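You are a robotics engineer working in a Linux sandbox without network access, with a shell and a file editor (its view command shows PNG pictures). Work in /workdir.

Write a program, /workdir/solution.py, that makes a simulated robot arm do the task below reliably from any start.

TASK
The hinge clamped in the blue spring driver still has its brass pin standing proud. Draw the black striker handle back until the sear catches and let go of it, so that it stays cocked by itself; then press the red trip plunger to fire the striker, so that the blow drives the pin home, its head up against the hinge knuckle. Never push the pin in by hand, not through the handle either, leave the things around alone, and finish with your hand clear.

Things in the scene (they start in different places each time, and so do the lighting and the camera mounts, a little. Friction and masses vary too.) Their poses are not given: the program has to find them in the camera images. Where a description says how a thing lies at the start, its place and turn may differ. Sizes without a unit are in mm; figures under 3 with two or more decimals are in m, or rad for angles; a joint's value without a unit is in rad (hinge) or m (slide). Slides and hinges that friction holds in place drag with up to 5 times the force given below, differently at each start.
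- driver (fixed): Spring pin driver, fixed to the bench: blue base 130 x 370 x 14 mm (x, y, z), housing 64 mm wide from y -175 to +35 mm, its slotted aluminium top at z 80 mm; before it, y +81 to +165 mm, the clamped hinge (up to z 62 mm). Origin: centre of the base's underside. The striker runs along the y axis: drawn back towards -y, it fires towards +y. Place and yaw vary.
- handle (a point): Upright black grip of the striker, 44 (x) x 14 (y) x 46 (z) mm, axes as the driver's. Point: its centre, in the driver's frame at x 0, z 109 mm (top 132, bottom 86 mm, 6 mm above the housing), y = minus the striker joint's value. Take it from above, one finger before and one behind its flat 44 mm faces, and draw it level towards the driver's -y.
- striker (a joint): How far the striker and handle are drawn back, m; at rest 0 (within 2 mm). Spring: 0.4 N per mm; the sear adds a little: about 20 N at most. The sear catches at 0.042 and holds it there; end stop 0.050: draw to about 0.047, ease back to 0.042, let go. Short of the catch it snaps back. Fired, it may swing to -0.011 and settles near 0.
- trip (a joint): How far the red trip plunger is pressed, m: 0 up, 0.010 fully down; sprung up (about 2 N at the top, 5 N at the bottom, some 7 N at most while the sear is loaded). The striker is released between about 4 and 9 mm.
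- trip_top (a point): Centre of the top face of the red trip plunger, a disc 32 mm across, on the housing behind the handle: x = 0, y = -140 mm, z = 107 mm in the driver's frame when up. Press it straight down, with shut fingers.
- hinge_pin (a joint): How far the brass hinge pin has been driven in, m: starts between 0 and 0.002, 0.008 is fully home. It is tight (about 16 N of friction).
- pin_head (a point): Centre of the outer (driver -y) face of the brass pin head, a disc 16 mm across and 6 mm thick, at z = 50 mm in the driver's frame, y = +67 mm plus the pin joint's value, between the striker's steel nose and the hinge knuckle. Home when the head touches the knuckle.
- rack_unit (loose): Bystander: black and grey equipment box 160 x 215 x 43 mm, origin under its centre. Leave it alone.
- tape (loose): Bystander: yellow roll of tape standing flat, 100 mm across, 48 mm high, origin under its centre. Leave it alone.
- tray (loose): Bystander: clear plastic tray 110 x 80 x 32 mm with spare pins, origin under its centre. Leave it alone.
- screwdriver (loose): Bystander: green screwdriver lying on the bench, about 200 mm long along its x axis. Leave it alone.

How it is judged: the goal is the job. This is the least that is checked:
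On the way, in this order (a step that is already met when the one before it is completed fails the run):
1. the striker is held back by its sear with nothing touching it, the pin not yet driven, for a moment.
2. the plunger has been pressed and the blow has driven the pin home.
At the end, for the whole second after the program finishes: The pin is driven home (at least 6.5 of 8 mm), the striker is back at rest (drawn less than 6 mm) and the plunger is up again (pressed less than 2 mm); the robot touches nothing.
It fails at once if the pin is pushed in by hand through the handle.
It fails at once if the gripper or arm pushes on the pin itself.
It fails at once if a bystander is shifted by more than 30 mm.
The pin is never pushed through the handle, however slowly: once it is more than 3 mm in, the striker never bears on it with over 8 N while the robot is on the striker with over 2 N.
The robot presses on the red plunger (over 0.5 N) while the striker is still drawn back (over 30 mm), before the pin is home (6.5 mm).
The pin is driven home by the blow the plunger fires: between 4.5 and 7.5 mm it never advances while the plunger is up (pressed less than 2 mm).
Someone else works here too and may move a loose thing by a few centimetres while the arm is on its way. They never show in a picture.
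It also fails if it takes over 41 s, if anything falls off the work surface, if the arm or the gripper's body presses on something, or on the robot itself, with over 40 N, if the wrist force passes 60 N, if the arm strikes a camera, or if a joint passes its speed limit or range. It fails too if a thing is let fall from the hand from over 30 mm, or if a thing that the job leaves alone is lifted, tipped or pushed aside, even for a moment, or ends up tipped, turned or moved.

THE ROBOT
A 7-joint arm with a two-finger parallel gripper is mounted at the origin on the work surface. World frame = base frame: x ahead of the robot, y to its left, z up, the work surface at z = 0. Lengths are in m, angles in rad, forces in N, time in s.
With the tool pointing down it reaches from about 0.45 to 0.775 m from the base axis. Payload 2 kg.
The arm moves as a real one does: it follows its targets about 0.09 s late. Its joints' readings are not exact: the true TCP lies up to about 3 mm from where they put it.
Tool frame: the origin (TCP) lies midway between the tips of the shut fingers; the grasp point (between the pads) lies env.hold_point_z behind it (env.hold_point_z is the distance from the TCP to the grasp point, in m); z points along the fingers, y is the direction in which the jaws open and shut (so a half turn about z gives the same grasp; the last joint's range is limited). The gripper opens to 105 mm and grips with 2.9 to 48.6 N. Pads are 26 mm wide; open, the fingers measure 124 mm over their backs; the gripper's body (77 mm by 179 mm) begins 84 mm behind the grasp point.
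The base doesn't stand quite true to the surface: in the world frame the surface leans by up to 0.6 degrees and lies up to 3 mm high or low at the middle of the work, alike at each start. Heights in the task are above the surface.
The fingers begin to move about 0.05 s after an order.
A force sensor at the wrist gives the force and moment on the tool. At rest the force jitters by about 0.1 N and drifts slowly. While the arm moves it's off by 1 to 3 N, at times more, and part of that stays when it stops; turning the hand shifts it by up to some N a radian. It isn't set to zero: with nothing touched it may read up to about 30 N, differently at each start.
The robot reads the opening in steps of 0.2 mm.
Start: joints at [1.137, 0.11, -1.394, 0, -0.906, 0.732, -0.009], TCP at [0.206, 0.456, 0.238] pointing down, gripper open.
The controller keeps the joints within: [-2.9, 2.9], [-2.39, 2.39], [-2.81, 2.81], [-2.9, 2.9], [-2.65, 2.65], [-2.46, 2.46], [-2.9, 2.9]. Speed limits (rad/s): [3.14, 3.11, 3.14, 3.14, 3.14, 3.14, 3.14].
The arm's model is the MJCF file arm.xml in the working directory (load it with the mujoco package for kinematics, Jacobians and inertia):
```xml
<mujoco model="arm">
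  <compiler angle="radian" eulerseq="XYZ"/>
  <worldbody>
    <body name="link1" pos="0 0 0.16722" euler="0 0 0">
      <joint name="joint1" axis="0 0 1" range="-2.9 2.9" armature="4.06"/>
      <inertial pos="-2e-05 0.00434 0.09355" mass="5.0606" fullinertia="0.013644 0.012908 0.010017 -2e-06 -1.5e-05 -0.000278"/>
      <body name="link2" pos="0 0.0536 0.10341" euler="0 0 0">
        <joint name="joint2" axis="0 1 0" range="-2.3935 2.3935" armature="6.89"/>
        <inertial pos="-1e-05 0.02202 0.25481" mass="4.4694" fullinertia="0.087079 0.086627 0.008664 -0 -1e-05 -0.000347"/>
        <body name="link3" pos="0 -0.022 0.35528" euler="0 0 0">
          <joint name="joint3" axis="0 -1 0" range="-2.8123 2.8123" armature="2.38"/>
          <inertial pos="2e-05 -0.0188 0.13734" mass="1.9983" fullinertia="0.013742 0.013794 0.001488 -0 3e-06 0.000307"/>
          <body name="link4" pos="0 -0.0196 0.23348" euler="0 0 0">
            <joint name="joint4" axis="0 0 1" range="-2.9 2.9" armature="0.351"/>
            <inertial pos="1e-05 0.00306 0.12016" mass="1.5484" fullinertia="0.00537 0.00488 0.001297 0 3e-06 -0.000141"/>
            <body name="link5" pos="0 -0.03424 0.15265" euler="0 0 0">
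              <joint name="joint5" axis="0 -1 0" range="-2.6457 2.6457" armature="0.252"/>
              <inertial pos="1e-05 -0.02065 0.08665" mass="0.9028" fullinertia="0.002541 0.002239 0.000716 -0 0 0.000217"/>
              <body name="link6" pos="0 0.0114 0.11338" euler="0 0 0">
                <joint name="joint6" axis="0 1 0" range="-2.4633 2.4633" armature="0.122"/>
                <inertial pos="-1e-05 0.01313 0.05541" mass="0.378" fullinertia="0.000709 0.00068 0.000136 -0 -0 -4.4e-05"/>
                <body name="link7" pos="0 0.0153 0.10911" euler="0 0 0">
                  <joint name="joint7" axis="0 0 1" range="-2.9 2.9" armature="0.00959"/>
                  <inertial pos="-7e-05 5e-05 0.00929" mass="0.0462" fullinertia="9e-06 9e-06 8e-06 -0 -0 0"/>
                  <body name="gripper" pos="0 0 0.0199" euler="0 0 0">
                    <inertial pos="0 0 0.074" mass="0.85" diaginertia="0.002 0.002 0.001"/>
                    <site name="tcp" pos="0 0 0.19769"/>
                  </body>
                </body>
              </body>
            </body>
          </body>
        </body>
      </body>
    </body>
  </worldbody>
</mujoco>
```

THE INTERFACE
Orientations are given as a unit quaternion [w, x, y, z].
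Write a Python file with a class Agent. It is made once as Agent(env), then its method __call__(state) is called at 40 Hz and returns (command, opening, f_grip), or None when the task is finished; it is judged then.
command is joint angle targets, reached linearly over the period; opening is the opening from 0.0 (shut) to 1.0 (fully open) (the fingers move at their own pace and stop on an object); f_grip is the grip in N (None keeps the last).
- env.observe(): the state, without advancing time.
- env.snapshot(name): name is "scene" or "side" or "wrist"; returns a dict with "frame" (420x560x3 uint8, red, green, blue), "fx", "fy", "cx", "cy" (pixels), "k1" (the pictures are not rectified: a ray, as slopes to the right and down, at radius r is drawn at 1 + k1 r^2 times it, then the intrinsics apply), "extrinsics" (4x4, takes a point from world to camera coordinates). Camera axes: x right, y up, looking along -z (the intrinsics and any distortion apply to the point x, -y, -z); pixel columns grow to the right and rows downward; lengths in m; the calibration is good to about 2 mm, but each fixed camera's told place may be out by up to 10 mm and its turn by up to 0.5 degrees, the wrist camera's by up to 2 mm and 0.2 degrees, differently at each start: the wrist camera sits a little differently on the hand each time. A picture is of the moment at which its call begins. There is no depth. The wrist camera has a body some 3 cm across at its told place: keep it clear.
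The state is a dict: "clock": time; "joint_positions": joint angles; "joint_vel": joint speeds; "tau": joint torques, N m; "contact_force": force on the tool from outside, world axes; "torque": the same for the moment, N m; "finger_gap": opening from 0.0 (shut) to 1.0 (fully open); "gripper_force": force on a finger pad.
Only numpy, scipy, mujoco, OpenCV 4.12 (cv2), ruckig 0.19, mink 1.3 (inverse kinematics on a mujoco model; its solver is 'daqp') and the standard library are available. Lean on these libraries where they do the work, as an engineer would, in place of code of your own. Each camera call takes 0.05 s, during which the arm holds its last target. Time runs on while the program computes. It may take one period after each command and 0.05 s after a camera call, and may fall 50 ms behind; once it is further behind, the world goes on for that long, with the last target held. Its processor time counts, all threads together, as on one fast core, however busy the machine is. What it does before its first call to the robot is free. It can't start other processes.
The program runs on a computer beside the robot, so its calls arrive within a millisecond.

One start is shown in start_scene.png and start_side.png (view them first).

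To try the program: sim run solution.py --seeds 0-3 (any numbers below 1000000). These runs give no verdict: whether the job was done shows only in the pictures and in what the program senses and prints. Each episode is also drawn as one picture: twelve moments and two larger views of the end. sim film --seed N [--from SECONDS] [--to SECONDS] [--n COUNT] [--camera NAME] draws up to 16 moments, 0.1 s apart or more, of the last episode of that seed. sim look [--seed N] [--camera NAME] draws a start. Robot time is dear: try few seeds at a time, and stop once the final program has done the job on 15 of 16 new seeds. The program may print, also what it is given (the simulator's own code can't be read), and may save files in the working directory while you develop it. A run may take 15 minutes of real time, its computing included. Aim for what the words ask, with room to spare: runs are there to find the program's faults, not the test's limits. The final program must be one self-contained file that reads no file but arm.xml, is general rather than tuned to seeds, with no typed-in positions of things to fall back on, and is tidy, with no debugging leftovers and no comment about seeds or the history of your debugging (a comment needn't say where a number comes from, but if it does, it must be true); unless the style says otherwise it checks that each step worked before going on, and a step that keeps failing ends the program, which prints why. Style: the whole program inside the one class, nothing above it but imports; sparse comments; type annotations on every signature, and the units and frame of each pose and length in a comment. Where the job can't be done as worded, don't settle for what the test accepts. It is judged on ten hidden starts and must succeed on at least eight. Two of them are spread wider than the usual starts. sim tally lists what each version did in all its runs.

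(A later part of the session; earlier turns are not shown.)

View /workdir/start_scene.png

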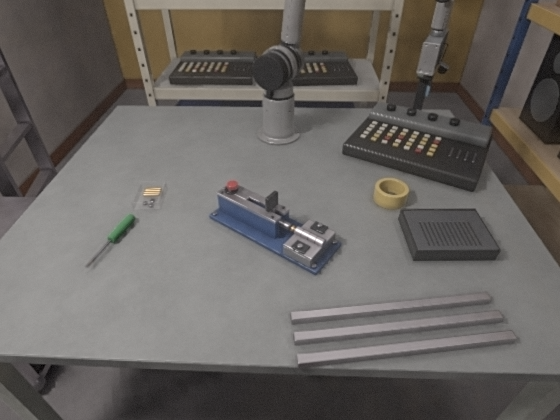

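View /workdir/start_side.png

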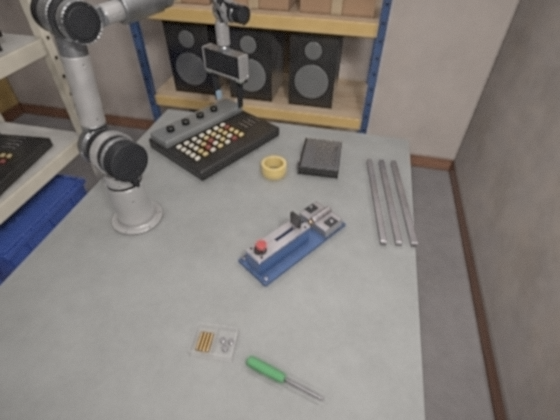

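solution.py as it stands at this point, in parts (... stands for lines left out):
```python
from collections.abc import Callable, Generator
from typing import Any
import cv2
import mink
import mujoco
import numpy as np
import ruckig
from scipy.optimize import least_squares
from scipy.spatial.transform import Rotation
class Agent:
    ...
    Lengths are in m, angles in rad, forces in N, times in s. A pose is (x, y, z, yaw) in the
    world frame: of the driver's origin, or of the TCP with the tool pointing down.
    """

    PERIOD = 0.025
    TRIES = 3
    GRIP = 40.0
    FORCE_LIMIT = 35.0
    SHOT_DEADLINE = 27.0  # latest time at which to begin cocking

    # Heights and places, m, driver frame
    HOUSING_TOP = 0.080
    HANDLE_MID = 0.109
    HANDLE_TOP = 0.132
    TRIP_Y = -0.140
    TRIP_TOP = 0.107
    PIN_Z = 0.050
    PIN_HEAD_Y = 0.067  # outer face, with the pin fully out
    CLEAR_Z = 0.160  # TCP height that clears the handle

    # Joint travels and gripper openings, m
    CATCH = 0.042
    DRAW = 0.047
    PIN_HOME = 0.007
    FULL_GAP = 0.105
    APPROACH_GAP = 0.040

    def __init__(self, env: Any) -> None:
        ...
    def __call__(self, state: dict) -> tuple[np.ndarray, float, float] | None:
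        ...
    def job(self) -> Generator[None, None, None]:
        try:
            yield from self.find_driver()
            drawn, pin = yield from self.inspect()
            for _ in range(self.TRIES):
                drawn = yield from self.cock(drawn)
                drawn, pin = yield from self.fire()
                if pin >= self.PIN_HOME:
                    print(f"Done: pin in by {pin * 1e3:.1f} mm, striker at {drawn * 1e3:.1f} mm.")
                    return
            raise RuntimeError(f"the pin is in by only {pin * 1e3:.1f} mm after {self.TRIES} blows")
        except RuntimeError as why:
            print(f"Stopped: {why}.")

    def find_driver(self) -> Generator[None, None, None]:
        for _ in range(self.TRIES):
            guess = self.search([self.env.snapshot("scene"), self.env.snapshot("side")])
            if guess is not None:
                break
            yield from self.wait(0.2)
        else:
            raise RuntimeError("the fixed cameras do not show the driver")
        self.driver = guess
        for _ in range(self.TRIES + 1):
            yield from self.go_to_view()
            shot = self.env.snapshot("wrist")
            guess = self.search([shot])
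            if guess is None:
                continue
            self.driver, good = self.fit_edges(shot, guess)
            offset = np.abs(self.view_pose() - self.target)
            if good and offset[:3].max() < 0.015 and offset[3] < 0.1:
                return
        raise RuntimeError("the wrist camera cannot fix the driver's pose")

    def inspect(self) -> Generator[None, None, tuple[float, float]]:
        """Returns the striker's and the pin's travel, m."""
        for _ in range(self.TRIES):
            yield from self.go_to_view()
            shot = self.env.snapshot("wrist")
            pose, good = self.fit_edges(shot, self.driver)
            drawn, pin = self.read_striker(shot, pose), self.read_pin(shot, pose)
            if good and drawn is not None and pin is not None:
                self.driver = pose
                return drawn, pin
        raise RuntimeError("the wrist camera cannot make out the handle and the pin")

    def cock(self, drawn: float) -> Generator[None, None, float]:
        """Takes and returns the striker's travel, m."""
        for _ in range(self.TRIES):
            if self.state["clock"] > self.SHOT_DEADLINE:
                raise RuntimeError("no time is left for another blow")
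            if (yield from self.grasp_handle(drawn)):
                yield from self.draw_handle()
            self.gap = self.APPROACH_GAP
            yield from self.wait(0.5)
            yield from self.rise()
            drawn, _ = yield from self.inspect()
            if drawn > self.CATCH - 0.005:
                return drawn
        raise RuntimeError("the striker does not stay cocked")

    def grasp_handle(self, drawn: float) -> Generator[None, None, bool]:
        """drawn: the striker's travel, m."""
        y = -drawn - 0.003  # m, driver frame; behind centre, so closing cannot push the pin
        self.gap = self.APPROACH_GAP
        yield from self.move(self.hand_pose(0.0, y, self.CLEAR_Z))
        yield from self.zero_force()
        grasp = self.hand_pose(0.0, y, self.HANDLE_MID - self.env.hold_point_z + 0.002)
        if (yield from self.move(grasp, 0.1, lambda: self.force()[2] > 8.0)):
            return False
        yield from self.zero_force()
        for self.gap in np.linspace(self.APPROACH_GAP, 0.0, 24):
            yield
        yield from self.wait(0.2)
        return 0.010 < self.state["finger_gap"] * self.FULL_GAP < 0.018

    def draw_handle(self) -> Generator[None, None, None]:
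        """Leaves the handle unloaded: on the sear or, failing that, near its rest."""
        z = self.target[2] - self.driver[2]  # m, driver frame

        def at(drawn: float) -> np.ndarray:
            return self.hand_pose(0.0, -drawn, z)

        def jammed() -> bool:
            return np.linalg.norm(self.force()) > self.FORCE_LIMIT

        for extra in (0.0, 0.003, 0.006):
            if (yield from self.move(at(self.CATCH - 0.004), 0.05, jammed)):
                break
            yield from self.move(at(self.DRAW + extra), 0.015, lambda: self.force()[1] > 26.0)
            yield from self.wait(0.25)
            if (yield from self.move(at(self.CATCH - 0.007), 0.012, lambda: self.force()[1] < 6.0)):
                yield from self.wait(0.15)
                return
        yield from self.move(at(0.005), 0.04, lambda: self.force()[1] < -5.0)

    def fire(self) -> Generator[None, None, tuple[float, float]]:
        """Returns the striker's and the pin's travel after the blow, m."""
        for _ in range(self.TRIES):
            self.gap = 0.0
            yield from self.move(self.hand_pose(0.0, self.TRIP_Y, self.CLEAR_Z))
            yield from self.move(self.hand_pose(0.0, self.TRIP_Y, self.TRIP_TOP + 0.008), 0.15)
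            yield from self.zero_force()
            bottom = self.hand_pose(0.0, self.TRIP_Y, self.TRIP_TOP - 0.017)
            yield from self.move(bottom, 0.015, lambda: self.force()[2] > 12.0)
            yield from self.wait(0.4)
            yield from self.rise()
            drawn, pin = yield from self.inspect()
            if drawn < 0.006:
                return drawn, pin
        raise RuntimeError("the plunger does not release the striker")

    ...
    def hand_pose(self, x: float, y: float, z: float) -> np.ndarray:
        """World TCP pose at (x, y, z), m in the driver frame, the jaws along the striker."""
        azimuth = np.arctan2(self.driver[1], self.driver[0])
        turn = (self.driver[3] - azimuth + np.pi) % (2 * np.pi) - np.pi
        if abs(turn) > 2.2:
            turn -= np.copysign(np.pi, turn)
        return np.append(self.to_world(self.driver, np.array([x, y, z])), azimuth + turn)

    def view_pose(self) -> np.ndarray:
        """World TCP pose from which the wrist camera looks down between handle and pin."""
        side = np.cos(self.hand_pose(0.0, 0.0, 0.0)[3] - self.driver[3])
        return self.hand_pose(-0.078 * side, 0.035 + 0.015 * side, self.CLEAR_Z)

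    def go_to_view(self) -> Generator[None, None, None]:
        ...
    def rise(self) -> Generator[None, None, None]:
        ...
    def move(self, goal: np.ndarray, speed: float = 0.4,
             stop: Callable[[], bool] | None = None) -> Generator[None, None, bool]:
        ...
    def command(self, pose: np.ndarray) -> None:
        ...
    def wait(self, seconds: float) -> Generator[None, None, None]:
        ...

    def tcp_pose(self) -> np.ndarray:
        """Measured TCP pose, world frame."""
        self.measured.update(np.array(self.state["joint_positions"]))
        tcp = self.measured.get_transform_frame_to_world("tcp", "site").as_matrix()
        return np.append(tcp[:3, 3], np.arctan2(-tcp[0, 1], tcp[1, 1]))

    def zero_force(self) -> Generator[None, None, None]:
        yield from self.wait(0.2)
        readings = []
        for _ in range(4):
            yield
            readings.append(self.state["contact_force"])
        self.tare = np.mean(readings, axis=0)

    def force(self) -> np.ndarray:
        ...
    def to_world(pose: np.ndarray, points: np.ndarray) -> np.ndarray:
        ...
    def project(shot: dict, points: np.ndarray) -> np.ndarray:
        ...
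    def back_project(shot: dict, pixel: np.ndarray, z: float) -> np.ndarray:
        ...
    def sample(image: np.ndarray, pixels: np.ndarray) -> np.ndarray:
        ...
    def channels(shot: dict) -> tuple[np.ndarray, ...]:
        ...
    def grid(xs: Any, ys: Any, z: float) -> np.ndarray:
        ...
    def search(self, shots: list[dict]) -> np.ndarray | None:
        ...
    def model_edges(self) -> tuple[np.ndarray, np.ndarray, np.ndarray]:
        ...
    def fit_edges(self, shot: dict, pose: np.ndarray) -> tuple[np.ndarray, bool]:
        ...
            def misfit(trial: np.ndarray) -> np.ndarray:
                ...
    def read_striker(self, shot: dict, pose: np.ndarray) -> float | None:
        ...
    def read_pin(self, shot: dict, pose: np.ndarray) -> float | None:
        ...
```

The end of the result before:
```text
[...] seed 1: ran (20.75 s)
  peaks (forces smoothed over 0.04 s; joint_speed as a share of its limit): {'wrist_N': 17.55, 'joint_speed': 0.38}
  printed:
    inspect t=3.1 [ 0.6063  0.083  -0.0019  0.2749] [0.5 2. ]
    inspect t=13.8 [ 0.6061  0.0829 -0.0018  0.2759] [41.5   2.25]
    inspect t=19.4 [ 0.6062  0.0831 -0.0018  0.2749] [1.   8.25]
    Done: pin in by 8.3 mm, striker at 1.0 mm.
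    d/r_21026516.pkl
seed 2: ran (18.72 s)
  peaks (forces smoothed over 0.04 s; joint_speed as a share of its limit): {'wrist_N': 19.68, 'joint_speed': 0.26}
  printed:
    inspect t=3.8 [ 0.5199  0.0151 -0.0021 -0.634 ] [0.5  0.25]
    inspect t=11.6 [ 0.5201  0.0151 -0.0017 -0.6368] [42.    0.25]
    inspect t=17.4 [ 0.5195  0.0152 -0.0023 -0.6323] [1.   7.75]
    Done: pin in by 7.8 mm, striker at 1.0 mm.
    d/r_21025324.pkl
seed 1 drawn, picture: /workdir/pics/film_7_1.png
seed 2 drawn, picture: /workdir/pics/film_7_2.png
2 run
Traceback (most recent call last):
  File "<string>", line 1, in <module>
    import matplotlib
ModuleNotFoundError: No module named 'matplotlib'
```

```bash
cd /workdir; cat > lg.py <<'E'
import pickle,sys,numpy as np
np.set_printoptions(precision=1,suppress=True,linewidth=200,threshold=100000)
p,l=pickle.load(open(sys.argv[1],'rb')); l[:,1:7]*=1e3; l[:,10]*=1e3
print(l[l[:,3]<125][::int(sys.argv[2])])
E
python3 lg.py d/r_21026516.pkl 4; python3 lg.py d/r_21025324.pkl 4
```

View /workdir/pics/film_7_1.png

```text
[[   4.8    0.    -3.5  122.9    0.4   -3.5  134.    -0.    -0.6    0.4   40.     0. ]
 [   4.9   -0.    -3.5  112.9    0.1   -3.5  123.3    0.5   -0.1    0.7   40.     0. ]
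 [   5.    -0.    -3.5  103.8    0.1   -3.5  113.2   -0.6   -0.5    1.2   40.     0. ]
 [   5.1   -0.    -3.5   99.8   -0.3   -3.4  104.    -0.5    0.6   -0.2   40.     0. ]
 [   5.2   -0.    -3.5   99.5   -0.9   -3.3   99.    -0.3   -0.2    0.    40.     0. ]
 [   5.3   -0.    -3.5   99.5   -0.4   -3.4   98.7    0.3    0.     0.4   40.     0. ]
 [   5.4   -0.    -3.5   99.5   -0.3   -3.4   98.8   -0.1    0.1    0.2   40.     0. ]
 [   5.5   -0.    -3.5   99.5   -0.3   -3.4   98.8   -0.1    0.1   -0.    40.     0. ]
 [   5.6   -0.    -3.5   99.5   -0.3   -3.4   98.8   -0.    -0.     0.1   39.4    0. ]
 [   5.7   -0.    -3.5   99.5   -0.4   -3.4   98.8    0.2    0.1    0.2   33.7    0. ]
 [   5.8   -0.    -3.5   99.5   -0.4   -3.4   98.8   -0.1    0.3    0.2   26.8    0. ]
 [   5.9   -0.    -3.5   99.5   -0.3   -3.4   98.8   -0.1   -0.1    0.1   20.     0. ]
 [   6.    -0.    -3.5   99.5   -0.3   -3.4   98.8   -0.     0.3    0.2   13.8   40. ]
 [   6.1   -0.    -3.5   99.5   -0.4   -3.4   98.8    0.1    0.6    0.3   13.8   40. ]
 [   6.2   -0.    -3.5   99.5   -0.3   -3.4   98.8    0.1    0.7    0.2   13.8   40. ]
 [   6.3   -0.    -3.5   99.5   -0.3   -3.3   98.8    0.2    0.6    0.4   13.8   40. ]
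 [   6.4   -0.    -5.4   99.5   -0.4   -3.4   98.7    0.1    0.9    0.2   13.8   40. ]
 [   6.5   -0.   -10.4   99.5   -0.4   -4.8   98.8    2.2    1.5   -1.4   13.8   40. ]
 [   6.6    0.   -15.6   99.5   -0.4   -9.3   98.8    4.1    4.    -6.1   13.8   40. ]
 [   6.7    0.   -20.8   99.5   -0.4  -14.6   98.8    3.7    4.8   -7.3   13.8   40. ]
 [   6.8   -0.   -26.    99.5   -0.4  -19.6   98.7    0.7    7.7   -5.1   13.8   40. ]
 [   6.9   -0.   -31.2   99.5   -0.4  -23.5   98.7    2.1   11.9   -4.    13.8   40. ]
 [   7.     0.   -36.2   99.5   -0.4  -27.5   98.7    1.2   14.9   -3.7   13.8   40. ]
 [   7.1   -0.   -38.    99.5   -0.4  -31.5   98.7    2.1   15.5   -2.7   13.8   40. ]
 [   7.2    0.   -38.4   99.5   -0.4  -33.9   98.7    1.7   13.9   -3.9   13.8   39.9]
 [   7.3   -0.   -39.9   99.5   -0.4  -34.4   98.7    2.    13.8   -4.3   13.8   39.9]
 [   7.4    0.   -41.5   99.5   -0.4  -35.5   98.7    1.7   14.6   -4.    13.8   40. ]
 [   7.5    0.   -43.1   99.5   -0.4  -37.    98.7    2.3   15.1   -3.4   13.8   40. ]
 [   7.6    0.   -44.6   99.5   -0.4  -38.5   98.7    2.2   15.6   -4.    13.8   40. ]
 [   7.7    0.   -46.2   99.5   -0.4  -39.9   98.7    2.5   15.2   -4.1   13.8   40. ]
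 [   7.8    0.   -47.    99.5   -0.4  -41.5   98.6    2.6   14.7   -3.7   13.8   40. ]
 [   7.9    0.   -47.    99.5   -0.4  -42.7   98.7    2.8   13.9   -4.3   13.8   39.9]
 [   8.     0.   -47.    99.5   -0.5  -42.8   98.6    3.1   13.6   -4.5   13.8   39.9]
 [   8.1    0.   -47.    99.5   -0.4  -42.9   98.7    3.    13.6   -4.4   13.8   39.9]
 [   8.2    0.   -46.    99.5   -0.4  -42.9   98.7    2.9   13.8   -4.3   13.8   39.9]
 [   8.3   -0.   -44.8   99.5   -0.4  -42.9   98.7    2.8   13.6   -4.6   13.8   39.9]
 [   8.4    0.   -43.5   99.5   -0.4  -42.9   98.7    2.8   13.7   -4.3   13.8   39.9]
 [   8.5    0.   -42.3   99.5   -0.4  -42.9   98.6    3.1   13.5   -4.6   13.8   39.9]
 [   8.6   -0.   -41.    99.5   -0.4  -42.9   98.6    2.9   13.4   -4.5   13.8   39.9]
 [   8.7   -0.   -39.8   99.5   -0.4  -42.7   98.7    1.5    9.7   -4.3   13.8   40. ]
 [   8.8    0.   -38.5   99.5   -0.4  -41.8   98.7   -1.3   11.3   -2.4   13.8   40. ]
 [   8.9   -0.   -37.3   99.5   -0.4  -40.4   98.7   -3.    12.5   -1.1   13.8   40. ]
 [   9.    -0.   -36.    99.5   -0.4  -39.    98.7   -4.9   13.1   -0.6   13.8   40. ]
 [   9.1   -0.   -35.    99.5   -0.4  -37.8   98.6   -5.2   12.6    0.7   13.8   40. ]
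 [   9.2   -0.   -35.1   99.5   -0.4  -36.8   98.6   -5.5   12.4    2.1   13.8   40. ]
 [   9.3   -0.   -37.1   99.5   -0.3  -36.7   98.7   -5.7   12.5    2.3   13.8   40. ]
 [   9.4   -0.   -38.    99.5   -0.4  -36.7   98.6   -6.    12.1    2.3   13.8   40. ]
 [   9.5   -0.   -38.8   99.5   -0.4  -36.7   98.7   -5.8   12.5    2.4   13.8   39.9]
 [   9.6   -0.   -40.3   99.5   -0.3  -36.7   98.7   -4.8   12.4    1.9   13.8   39.9]
 [   9.7   -0.   -41.9   99.5   -0.4  -36.8   98.6   -4.    15.2    1.6   13.8   39.9]
 [   9.8   -0.   -43.5   99.5   -0.4  -37.7   98.7   -1.4   15.2    0.5   13.8   39.9]
 [   9.9   -0.   -45.    99.5   -0.4  -38.9   98.7    3.1   15.7   -1.9   13.8   40. ]
 [  10.    -0.   -46.6   99.5   -0.4  -40.2   98.7    4.1   15.8   -4.7   13.8   40. ]
 [  10.1   -0.   -48.1   99.5   -0.5  -41.8   98.7    5.7   14.6   -6.8   13.8   40. ]
 [  10.2   -0.   -49.7   99.5   -0.5  -43.6   98.7    4.3   13.3   -5.5   13.8   40. ]
 [  10.3   -0.   -50.    99.5   -0.4  -44.8   98.7    2.2   17.1   -3.8   13.8   40. ]
 [  10.4   -0.   -50.    99.5   -0.4  -44.9   98.7    1.6   17.2   -3.3   13.8   40. ]
 [  10.5   -0.   -50.    99.5   -0.4  -44.9   98.7    1.5   17.1   -3.4   13.8   40. ]
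 [  10.6   -0.   -49.6   99.5   -0.5  -44.9   98.6    1.4   17.1   -3.2   13.8   40. ]
 [  10.7   -0.   -48.4   99.5   -0.4  -44.9   98.7    1.5   17.1   -3.3   13.8   40. ]
 [  10.8   -0.   -47.1   99.5   -0.4  -44.9   98.6    1.6   17.    -3.4   13.8   40. ]
 [  10.9   -0.   -45.9   99.5   -0.4  -44.9   98.7    1.5   17.2   -3.2   13.8   39.9]
 [  11.    -0.   -44.6   99.5   -0.5  -44.9   98.6    1.7   16.9   -2.9   13.8   39.9]
 [  11.1   -0.   -43.4   99.5   -0.4  -44.8   98.6    0.9   16.2   -2.7   13.8   39.9]
 [  11.2   -0.   -42.1   99.5   -0.4  -44.4   98.7   -1.6    9.4   -2.6   13.8   39.9]
 [  11.3   -0.   -42.1   99.5   -0.4  -44.3   98.6   -2.5    5.4   -2.8   13.8   40. ]
 [  11.4   -0.   -42.1   99.5   -0.4  -44.3   98.6   -2.5    3.6   -2.7   13.8   40. ]
 [  11.5   -0.   -42.1   99.5   -0.4  -44.3   98.7   -2.5    5.4   -2.9   13.8   40. ]
 [  11.6   -0.   -42.1   99.5   -0.5  -45.7   98.7   -0.9   -0.3   -0.5   20.8    0. ]
 [  11.7   -0.   -42.1   99.5   -0.4  -45.6   98.8   -0.2   -0.6    0.1   35.6    0. ]
 [  11.8   -0.   -42.1   99.5   -0.1  -44.2   98.8    0.2    0.1   -0.2   39.5    0. ]
 [  11.9   -0.   -42.1   99.5    0.1  -43.2   98.8   -0.3   -0.     0.4   39.9    0. ]
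 [  12.    -0.   -42.1   99.6    0.3  -42.6   98.8   -0.1   -0.6    0.    40.     0. ]
 [  12.1   -0.   -42.1  102.9    0.3  -42.3   98.9    0.2   -0.    -0.7   40.     0. ]
 [  12.2   -0.   -42.1  114.1   -0.2  -42.1  101.    -0.4    0.3   -0.7   40.     0. ]
 [  15.2   -0.  -140.   120.     0.8 -140.6  135.3   -0.4    0.1   -0.5    0.5    0. ]
 [  15.3   -0.  -140.   115.4   -1.  -140.   120.5    0.5   -1.    -0.7    0.5    0. ]
 [  15.4   -0.  -140.   115.    -1.4 -139.8  114.3   -0.4   -0.1   -0.4    0.5    0. ]
 [  15.6   -0.  -140.   115.    -0.5 -140.1  114.2    0.    -0.1   -0.2    0.5    0. ]
 [  15.7   -0.  -140.   115.    -0.5 -140.1  114.2    0.    -0.1   -0.     0.5    0. ]
 [  15.8   -0.  -140.   115.    -0.5 -140.2  114.2   -0.1    0.2   -0.1    0.5    0. ]
 [  15.8   -0.  -140.   113.9   -0.4 -140.2  114.2    0.1    0.2    0.3    0.5    0. ]
 [  15.9   -0.  -140.   112.4    0.1 -140.3  114.2    0.    -0.1    0.2    0.5    0. ]
 [  16.1   -0.  -140.   110.9    0.7 -140.6  113.7   -0.1    0.    -0.     0.5    0. ]
 [  16.1   -0.  -140.   109.4    0.5 -140.5  112.4    0.     0.2    0.4    0.5    0. ]
 [  16.2   -0.  -140.   107.9    0.3 -140.4  110.4    0.     0.4   -0.2    0.5    0. ]
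 [  16.4   -0.  -140.   106.4    0.2 -140.4  109.    -1.4   -0.2    5.4    0.5    2.7]
 [  16.4   -0.  -140.   104.9    0.2 -140.3  107.7   -1.5   -0.5    5.9    0.5    2.9]
 [  16.6   -0.  -140.   103.4    0.2 -140.3  106.3   -1.9   -0.4    5.9    0.5    3. ]
 [  16.6   -0.  -140.   101.9    0.2 -140.3  104.5   -0.9   -0.9    1.8    0.5    0.7]
 [  16.8   -0.  -140.   100.4    0.4 -140.   102.2   -0.9    0.1    4.9    0.5    2.2]
 [  16.9   -0.  -140.    98.9    0.3 -140.   101.    -0.7   -0.3    4.6    0.5    2.3]
 [  16.9   -0.  -140.    97.4    0.4 -140.    99.5   -0.9   -0.3    6.5    0.5    2.9]
 [  17.1   -0.  -140.    98.5    0.4 -140.    99.4   -2.6    0.8   14.5    0.5    7.1]
 [  17.1   -0.  -140.    98.5    0.4 -140.    99.4   -2.4    0.8   14.8    0.5    7.4]
 [  17.2   -0.  -140.    98.5    0.4 -140.    99.4   -2.4    0.8   14.8    0.5    7.3]
 [  17.4   -0.  -140.    98.5    0.4 -140.1   99.4   -2.5    0.9   14.6    0.5    7.3]
 [  17.4   -0.  -140.    98.9    0.4 -140.    99.4   -2.6    1.    15.     0.5    7.3]
 [  17.6   -0.  -140.   103.9    0.4 -140.    99.4   -2.6    0.8   14.8    0.5    7.3]
 [  17.6   -0.  -140.   117.1    0.3 -140.    99.6   -0.3   -0.6    4.3    0.5    2.5]]
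[[   5.5    0.    -3.5  122.9    0.7   -3.9  133.9   -0.    -0.7   -0.2   40.     0. ]
 [   5.5    0.    -3.5  112.9    0.5   -4.1  123.3   -0.9   -0.3    0.2   40.     0. ]
 [   5.7    0.    -3.5  103.8    0.5   -4.1  113.2   -0.5    0.3   -0.5   40.     0. ]
 [   5.8    0.    -3.5   99.8    0.2   -4.3  103.9    1.1   -0.1   -0.3   40.     0. ]
 [   5.8    0.    -3.5   99.5   -0.6   -4.2   99.1    0.1   -0.7   -0.3   40.     0. ]
 [   6.     0.    -3.5   99.5   -0.3   -3.8   98.8   -0.2   -0.1   -0.1   40.     0. ]
 [   6.     0.    -3.5   99.5   -0.4   -3.6   98.9   -0.3   -0.1    0.3   40.     0. ]
 [   6.2    0.    -3.5   99.5   -0.4   -3.6   98.8   -0.1    0.1   -0.    40.     0. ]
 [   6.2    0.    -3.5   99.5   -0.3   -3.6   98.9    0.1   -0.1   -0.2   39.4    0. ]
 [   6.3    0.    -3.5   99.5   -0.4   -3.6   98.8   -0.2    0.     0.1   33.7    0. ]
 [   6.5    0.    -3.5   99.5   -0.3   -3.7   98.8   -0.    -0.1    0.1   26.8    0. ]
 [   6.5    0.    -3.5   99.5   -0.3   -3.5   98.9   -0.     2.8   -0.5   20.     0.2]
 [   6.7    0.    -3.5   99.5   -0.3   -3.5   98.8   -0.3    0.7   -1.6   13.8   40. ]
 [   6.8    0.    -3.5   99.5   -0.3   -3.6   98.8   -0.4    1.    -0.9   13.8   40. ]
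 [   6.8    0.    -3.5   99.5   -0.3   -3.5   98.9   -0.2    0.9   -0.8   13.8   40. ]
 [   7.     0.    -3.5   99.5   -0.3   -3.5   98.8   -0.3    1.    -1.1   13.8   40. ]
 [   7.     0.    -5.8   99.5   -0.2   -3.5   98.9   -1.3    0.8   -0.4   13.8   40. ]
 [   7.2    0.   -11.8   99.5   -0.2   -3.5   98.9    0.1    2.3   -1.8   13.8   40. ]
 [   7.2    0.   -18.    99.5   -0.3   -7.2   98.8    1.1    2.9   -5.2   13.8   40. ]
 [   7.3    0.   -24.2   99.5   -0.3  -14.3   98.8   -2.2    5.5   -7.6   13.8   40. ]
 [   7.5    0.   -30.4   99.5   -0.2  -20.7   98.9   -2.7   10.8   -9.3   13.8   40. ]
 [   7.5    0.   -36.2   99.5   -0.2  -25.5   98.8   -2.9   14.8  -10.3   13.8   40. ]
 [   7.7    0.   -38.    99.5   -0.2  -30.4   98.9   -2.5   14.   -11.2   13.8   40. ]
 [   7.8    0.   -38.5   99.5   -0.2  -33.    98.9   -2.6   14.   -12.1   13.8   40. ]
 [   7.8    0.   -40.3   99.5   -0.2  -33.4   98.9   -3.2   14.3  -10.7   13.8   40. ]
 [   8.     0.   -42.2   99.5   -0.2  -34.9   98.9   -3.4   14.8  -10.8   13.8   40. ]
 [   8.1    0.   -44.1   99.5   -0.2  -36.6   98.9   -3.5   16.   -10.7   13.8   40. ]
 [   8.2    0.   -45.9   99.5   -0.2  -38.5   98.8   -2.9   15.6  -10.7   13.8   40. ]
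 [   8.2    0.   -47.    99.5   -0.2  -40.5   98.8   -2.8   14.6  -11.    13.8   40. ]
 [   8.3    0.   -47.    99.5   -0.2  -42.1   98.9   -1.7   12.   -10.6   13.8   40. ]
 [   8.4    0.   -47.    99.5   -0.2  -42.5   98.8   -1.9   12.2  -10.7   13.8   40. ]
 [   8.6    0.   -47.    99.5   -0.2  -42.5   98.8   -1.9   12.2  -10.8   13.8   40. ]
 [   8.7    0.   -45.8   99.5   -0.2  -42.5   98.8   -1.8   12.3  -10.9   13.8   40. ]
 [   8.8   -0.   -44.3   99.5   -0.2  -42.5   98.8   -2.    12.2  -10.8   13.8   40. ]
 [   8.8   -0.   -42.8   99.5   -0.2  -42.5   98.8   -1.9   12.3  -10.7   13.8   40. ]
 [   8.9   -0.   -41.3   99.5   -0.2  -42.5   98.8   -1.8   12.2  -10.8   13.8   40. ]
 [   9.1   -0.   -41.3   99.5   -0.2  -42.3   98.8    2.5    3.7   -9.4   13.8   40. ]
 [   9.2   -0.   -41.3   99.5   -0.2  -42.3   98.8    0.9    2.4  -10.3   13.8   40. ]
 [   9.2   -0.   -41.3   99.5   -0.2  -42.3   98.8    0.2    3.   -11.7   13.8   40. ]
 [   9.3   -0.   -41.3   99.5    0.6  -42.6  100.     0.4    0.5    0.6   20.8    0. ]
 [   9.4   -0.   -41.3   99.5    1.6  -41.7  100.9    0.     0.2   -0.1   35.6    0. ]
 [   9.6   -0.   -41.3   99.5    1.2  -41.4  100.5    0.1    0.1   -0.4   39.5    0. ]
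 [   9.7   -0.   -41.3   99.5    0.8  -41.4  100.1    0.8   -0.1   -0.    39.9    0. ]
 [   9.8   -0.   -41.3   99.6    0.4  -41.6   99.9    0.2   -0.1    0.    40.     0. ]
 [   9.8   -0.   -41.3  102.9    0.3  -41.5   99.8    0.3    0.    -0.2   40.     0. ]
 [   9.9   -0.   -41.3  114.1   -0.9  -42.3  101.2    0.3   -0.5   -0.9   40.     0. ]
 [  13.2   -0.  -140.   120.     0.  -140.4  134.7    0.5   -0.2   -0.5    0.5    0. ]
 [  13.3   -0.  -140.   115.4   -1.2 -140.9  120.8   -0.8    1.5   -0.6    0.5    0. ]
 [  13.4   -0.  -140.   115.    -1.4 -141.   114.7    0.4    0.2   -1.2    0.5    0. ]
 [  13.5   -0.  -140.   115.    -0.6 -140.7  114.4    0.3    0.1   -0.3    0.5    0. ]
 [  13.6   -0.  -140.   115.    -0.5 -140.7  114.4   -0.    -0.2   -0.2    0.5    0. ]
 [  13.7   -0.  -140.   115.    -0.4 -140.6  114.5    0.1    0.1   -0.     0.5    0. ]
 [  13.8   -0.  -140.   113.9   -0.3 -140.6  114.4    0.1    0.4    0.     0.5    0. ]
 [  13.9   -0.  -140.   112.4    0.6 -140.2  114.5   -0.1    0.    -0.5    0.5    0. ]
 [  14.    -0.  -140.   110.9    1.4 -139.8  113.9    0.1    0.3    0.2    0.5    0. ]
 [  14.1   -0.  -140.   109.4    0.8 -140.1  111.7    0.5    0.3    0.1    0.5    0. ]
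 [  14.2   -0.  -140.   107.9    0.4 -140.2  109.7    0.3    0.2    0.2    0.5    0. ]
 [  14.3   -0.  -140.   106.4    0.4 -140.   108.7   -0.5   -1.6    5.7    0.5    3. ]
 [  14.4   -0.  -140.   104.9    0.3 -140.   107.3   -0.1   -1.5    6.     0.5    3.2]
 [  14.5   -0.  -140.   103.4    0.3 -140.1  105.9   -0.6   -1.7    5.8    0.5    2.9]
 [  14.6   -0.  -140.   101.9    0.3 -140.   104.    -0.5   -0.4    0.5    0.5    0.2]
 [  14.7   -0.  -140.   100.4    0.3 -140.   102.1   -0.4    0.6    4.1    0.5    2.2]
 [  14.8   -0.  -140.    98.9    0.4 -140.   100.9   -0.9    0.2    5.     0.5    2.4]
 [  14.9   -0.  -140.    98.9    0.4 -140.    99.4   -1.6    0.2   14.4    0.5    7.7]
 [  15.    -0.  -140.    98.9    0.4 -139.9   99.3   -2.2   -1.8   19.2    0.5    9.6]
 [  15.1   -0.  -140.    98.9    0.4 -139.9   99.3   -2.3   -1.6   19.1    0.5    9.6]
 [  15.2   -0.  -140.    98.9    0.3 -139.9   99.3   -2.4   -1.5   18.9    0.5    9.6]
 [  15.3   -0.  -140.    98.9    0.4 -139.9   99.3   -2.3   -1.6   19.     0.5    9.6]
 [  15.4   -0.  -140.    99.9    0.4 -139.9   99.3   -2.4   -1.6   19.     0.5    9.6]
 [  15.5   -0.  -140.   106.8    0.4 -139.9   99.3   -2.4   -1.7   19.2    0.5    9.6]
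 [  15.6   -0.  -140.   121.7    0.2 -140.   101.3    1.9   -0.1    3.6    0.5    2.2]]
```

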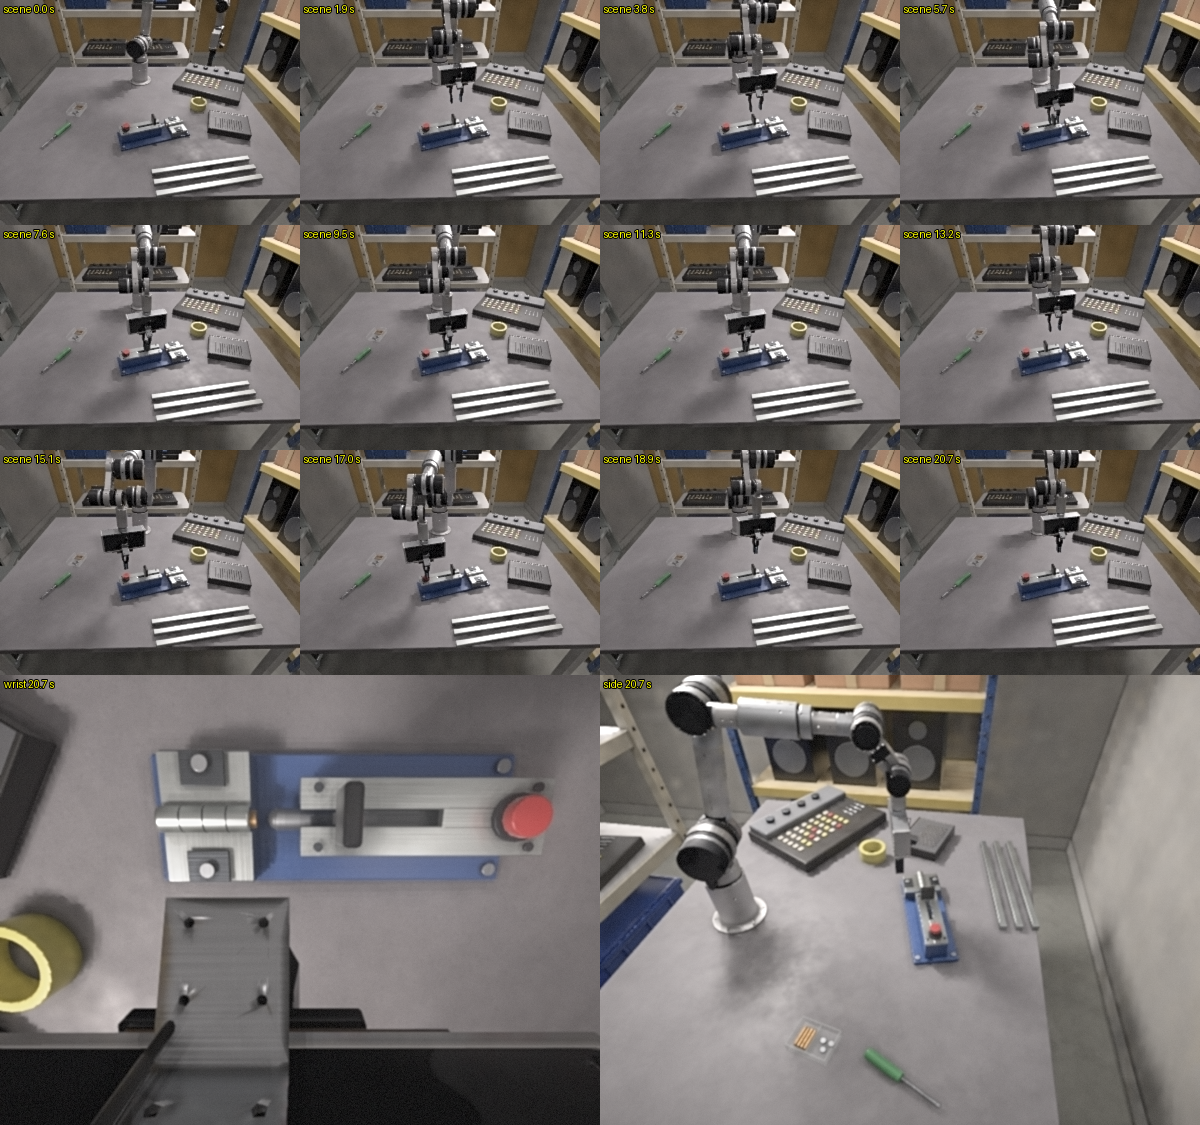

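```bash
cd /workdir; python3 - <<'E'
s=open('solution.py').read()
def rep(a,b):
    global s
    assert s.count(a)==1,a
    s=s.replace(a,b)
i=s.index('    def draw_handle'); j=s.index('    def fire')
s=s[:i]+'''    def draw_handle(self) -> Generator[None, None, None]:
        """Leaves the handle unloaded: on the sear or, failing that, near its rest."""
        z = self.target[2] - self.driver[2]  # m, driver frame

        def slide(drawn: float, speed: float, stop: Callable[[], bool]) -> Generator[None, None, bool]:
            """Heads for the striker travel drawn, m, at speed, m/s."""
            return self.move(self.hand_pose(0.0, -drawn, z), speed, stop)

        def blocked() -> bool:
            return self.force()[1] > self.END_STOP_FORCE or np.linalg.norm(self.force()) > self.FORCE_LIMIT

        # The arm yields under the spring, so aim past the mark and stop on the measured travel.
        for mark in (self.DRAW, self.DRAW + 0.004):
            if (yield from slide(self.CATCH, 0.05, blocked)):
                break
            yield from slide(mark + 0.012, 0.015, lambda: blocked() or self.hand_travel() > mark)
            yield from self.wait(0.2)
            if (yield from slide(self.CATCH - 0.008, 0.015, lambda: self.force()[1] < 6.0)):
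                yield from self.wait(0.15)
                return
        yield from slide(0.005, 0.04, lambda: self.force()[1] < -5.0)

'''+s[j:]
rep('''    def zero_force(''','''    def hand_travel(self) -> float:
        """How far the measured TCP lies behind the handle's rest, m along the driver's -y."""
        return -Rotation.from_euler("z", -self.driver[3]).apply(self.tcp_pose()[:3] - self.driver[:3])[1]

    def zero_force(''')
rep("    FORCE_LIMIT = 35.0\n    SHOT_DEADLINE = 27.0","    END_STOP_FORCE = 25.0\n    FORCE_LIMIT = 35.0\n    SHOT_DEADLINE = 25.0")
rep("    CLEAR_Z = 0.160  # TCP height that clears the handle\n","""    CLEAR_Z = 0.160  # TCP height that clears the handle
    VIEWS = ((0.035, 0.160), (0.015, 0.200), (0.055, 0.180))  # wrist camera's y, TCP's z
""")
rep('''        for _ in range(self.TRIES + 1):
            yield from self.go_to_view()
            shot = self.env.snapshot("wrist")
            guess = self.search([shot])
            if guess is None:
                continue
            self.driver, good = self.fit_edges(shot, guess)
            offset = np.abs(self.view_pose() - self.target)
            if good and offset[:3].max() < 0.015 and offset[3] < 0.1:
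                return
''','''        for view in self.VIEWS:
            shot = yield from self.look(*view)
            guess = self.search([shot])
            if guess is not None:
                pose, good = self.fit_edges(shot, guess)
                self.driver = pose if good else guess
                if good:
                    return
''')
rep('''        for _ in range(self.TRIES):
            yield from self.go_to_view()
            shot = self.env.snapshot("wrist")
''','''        for view in self.VIEWS:
            shot = yield from self.look(*view)
''')
i=s.index('    def view_pose'); j=s.index('    def rise')
s=s[:i]+'''    def look(self, y: float, z: float) -> Generator[None, None, dict]:
        """Wrist picture from over the striker's axis: camera at y, TCP at z, m in the driver frame."""
        side = np.cos(self.hand_pose(0.0, 0.0, 0.0)[3] - self.driver[3])
        yield from self.move(self.hand_pose(-0.078 * side, y + 0.015 * side, z))
        yield from self.wait(0.3)
        return self.env.snapshot("wrist")

'''+s[j:]
rep("drawn, pin = yield from self.inspect()\n            for _ in range(self.TRIES):\n                drawn = yield from self.cock(drawn)","drawn, pin = yield from self.inspect()\n            for _ in range(self.TRIES):\n                yield from self.cock(drawn)")
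rep('''    def cock(self, drawn: float) -> Generator[None, None, float]:
        """Takes and returns the striker's travel, m."""''','''    def cock(self, drawn: float) -> Generator[None, None, None]:
        """drawn: the striker's present travel, m."""''')
rep("                return drawn\n","                return\n")
rep('''        for self.gap in np.linspace(self.APPROACH_GAP, 0.0, 24):
            yield''','''        for gap in np.linspace(self.APPROACH_GAP, 0.0, 24):
            self.gap = gap
            yield''')
rep("self.move(bottom, 0.015,","self.move(bottom, 0.012,")
rep("self.TRIP_TOP + 0.008), 0.15)","self.TRIP_TOP + 0.009), 0.15)")
open('solution.py','w').write(s)
E
cat solution.py tail.py > dev.py; rm d/r_*; sim run dev.py --seeds 3-8
cat > sm.py <<'E'
import pickle,sys,numpy as np,cv2
T=[]
for f in sys.argv[1:]:
    p,l=pickle.load(open(f,'rb')); g=l[(l[:,11]>30)&(l[:,10]>.01)]; t=l[(l[:,2]<-.13)&(l[:,3]<.118)]
    c=t[t[:,9]>2.5]
    print(f,'grip %.1fs F0 %.1f maxdraw %.1f end %.1f Fy %.1f Fxz %.1f %.1f | touch %.1f bottom %.1f Fz %.1f'%(g[-1,0]-g[0,0],g[8,8],-g[:,5].min()*1e3,-g[-4,5]*1e3,g[:,8].max(),abs(g[:,7]).max(),abs(g[:,9]).max(),c[0,6]*1e3,t[:,6].min()*1e3,t[:,9].max()))
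    T.append(np.hstack([cv2.resize(c['frame'][60:200,110:400,::-1],None,fx=2,fy=2,interpolation=cv2.INTER_CUBIC) for c in p[-3:]]))
cv2.imwrite('m.png',np.vstack(T))
E
python3 sm.py d/r_*
```

View /workdir/m.png

```text
seed 3: ran (18.37 s)
  peaks (forces smoothed over 0.04 s; joint_speed as a share of its limit): {'wrist_N': 19.78, 'joint_speed': 0.3}
  printed:
    inspect t=2.6 [ 0.4376  0.1477 -0.0007  0.095 ] [-0.   1.5]
    inspect t=10.9 [ 0.4377  0.1477 -0.0008  0.094 ] [42.    1.75]
    inspect t=17.0 [ 0.4377  0.1478 -0.0007  0.0939] [1. 8.]
    Done: pin in by 8.0 mm, striker at 1.0 mm.
    d/r_21083401.pkl
seed 4: ran (18.52 s)
  peaks (forces smoothed over 0.04 s; joint_speed as a share of its limit): {'wrist_N': 19.04, 'joint_speed': 0.36}
  printed:
    inspect t=2.8 [ 0.5952  0.0019 -0.0034 -0.049 ] [-0.    1.75]
    inspect t=11.2 [ 0.5951  0.002  -0.0032 -0.0488] [41.5   1.75]
    inspect t=17.2 [ 0.5951  0.0017 -0.0037 -0.0482] [0.5  8.75]
    Done: pin in by 8.8 mm, striker at 0.5 mm.
    d/r_21083373.pkl
seed 5: ran (18.7 s)
  peaks (forces smoothed over 0.04 s; joint_speed as a share of its limit): {'wrist_N': 19.44, 'joint_speed': 0.36}
  printed:
    inspect t=2.8 [ 0.5929 -0.0035 -0.0021  0.0254] [0.5  0.25]
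    inspect t=11.3 [ 0.5929 -0.0039 -0.0025  0.0247] [41.5   0.75]
    inspect t=17.4 [ 0.593  -0.0038 -0.0023  0.0242] [1.5 8. ]
    Done: pin in by 8.0 mm, striker at 1.5 mm.
    d/r_21083343.pkl
seed 6: ran (19.15 s)
  peaks (forces smoothed over 0.04 s; joint_speed as a share of its limit): {'wrist_N': 21.12, 'joint_speed': 0.29}
  printed:
    inspect t=3.0 [ 0.6176 -0.0158 -0.001  -0.4154] [0.5  1.25]
    inspect t=11.6 [ 0.6175 -0.0161 -0.0014 -0.4163] [41.5   1.75]
    inspect t=17.8 [ 0.6181 -0.0158 -0.0008 -0.418 ] [1. 8.]
    Done: pin in by 8.0 mm, striker at 1.0 mm.
    d/r_21083715.pkl
seed 7: ran (18.65 s)
  peaks (forces smoothed over 0.04 s; joint_speed as a share of its limit): {'wrist_N': 19.46, 'joint_speed': 0.26}
  printed:
    inspect t=2.6 [ 0.556   0.1648 -0.0006  0.0078] [-0.   0.5]
    inspect t=11.2 [ 0.5558  0.1645 -0.0011  0.0102] [41.5  1. ]
    inspect t=17.3 [ 0.5559  0.1649 -0.0007  0.0087] [1. 8.]
    Done: pin in by 8.0 mm, striker at 1.0 mm.
    d/r_21097434.pkl
seed 8: ran (18.07 s)
  peaks (forces smoothed over 0.04 s; joint_speed as a share of its limit): {'wrist_N': 18.88, 'joint_speed': 0.36}
  printed:
    inspect t=2.8 [ 5.083e-01  5.310e-02 -3.000e-04  3.400e-01] [0.5  1.75]
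    inspect t=11.1 [ 5.088e-01  5.340e-02 -3.000e-04  3.373e-01] [42.    1.75]
    inspect t=16.7 [ 5.089e-01  5.320e-02 -4.000e-04  3.344e-01] [0.5 8. ]
    Done: pin in by 8.0 mm, striker at 0.5 mm.
    d/r_21097416.pkl
seed 3 drawn, picture: /workdir/pics/film_13_3.png
seed 4 drawn, picture: /workdir/pics/film_13_4.png
seed 5 drawn, picture: /workdir/pics/film_13_5.png
seed 6 drawn, picture: /workdir/pics/film_13_6.png
seed 7 drawn, picture: /workdir/pics/film_13_7.png
seed 8 drawn, picture: /workdir/pics/film_13_8.png
6 run
d/r_21083343.pkl grip 3.4s F0 1.2 maxdraw 47.8 end 42.7 Fy 19.1 Fxz 6.4 10.4 | touch 109.9 bottom 99.8 Fz 14.6
d/r_21083373.pkl grip 3.4s F0 0.6 maxdraw 47.8 end 43.2 Fy 19.4 Fxz 8.3 3.5 | touch 110.6 bottom 100.5 Fz 14.1
d/r_21083401.pkl grip 3.3s F0 0.7 maxdraw 47.9 end 43.2 Fy 18.7 Fxz 9.6 3.5 | touch 108.9 bottom 98.8 Fz 17.0
d/r_21083715.pkl grip 3.5s F0 1.4 maxdraw 48.1 end 42.7 Fy 19.2 Fxz 5.6 12.5 | touch 108.7 bottom 98.7 Fz 14.8
d/r_21097416.pkl grip 3.2s F0 0.6 maxdraw 47.7 end 43.8 Fy 18.7 Fxz 5.4 6.5 | touch 108.0 bottom 101.1 Fz 14.0
d/r_21097434.pkl grip 3.5s F0 0.6 maxdraw 47.7 end 43.7 Fy 18.8 Fxz 6.0 5.6 | touch 109.1 bottom 99.0 Fz 15.1
```

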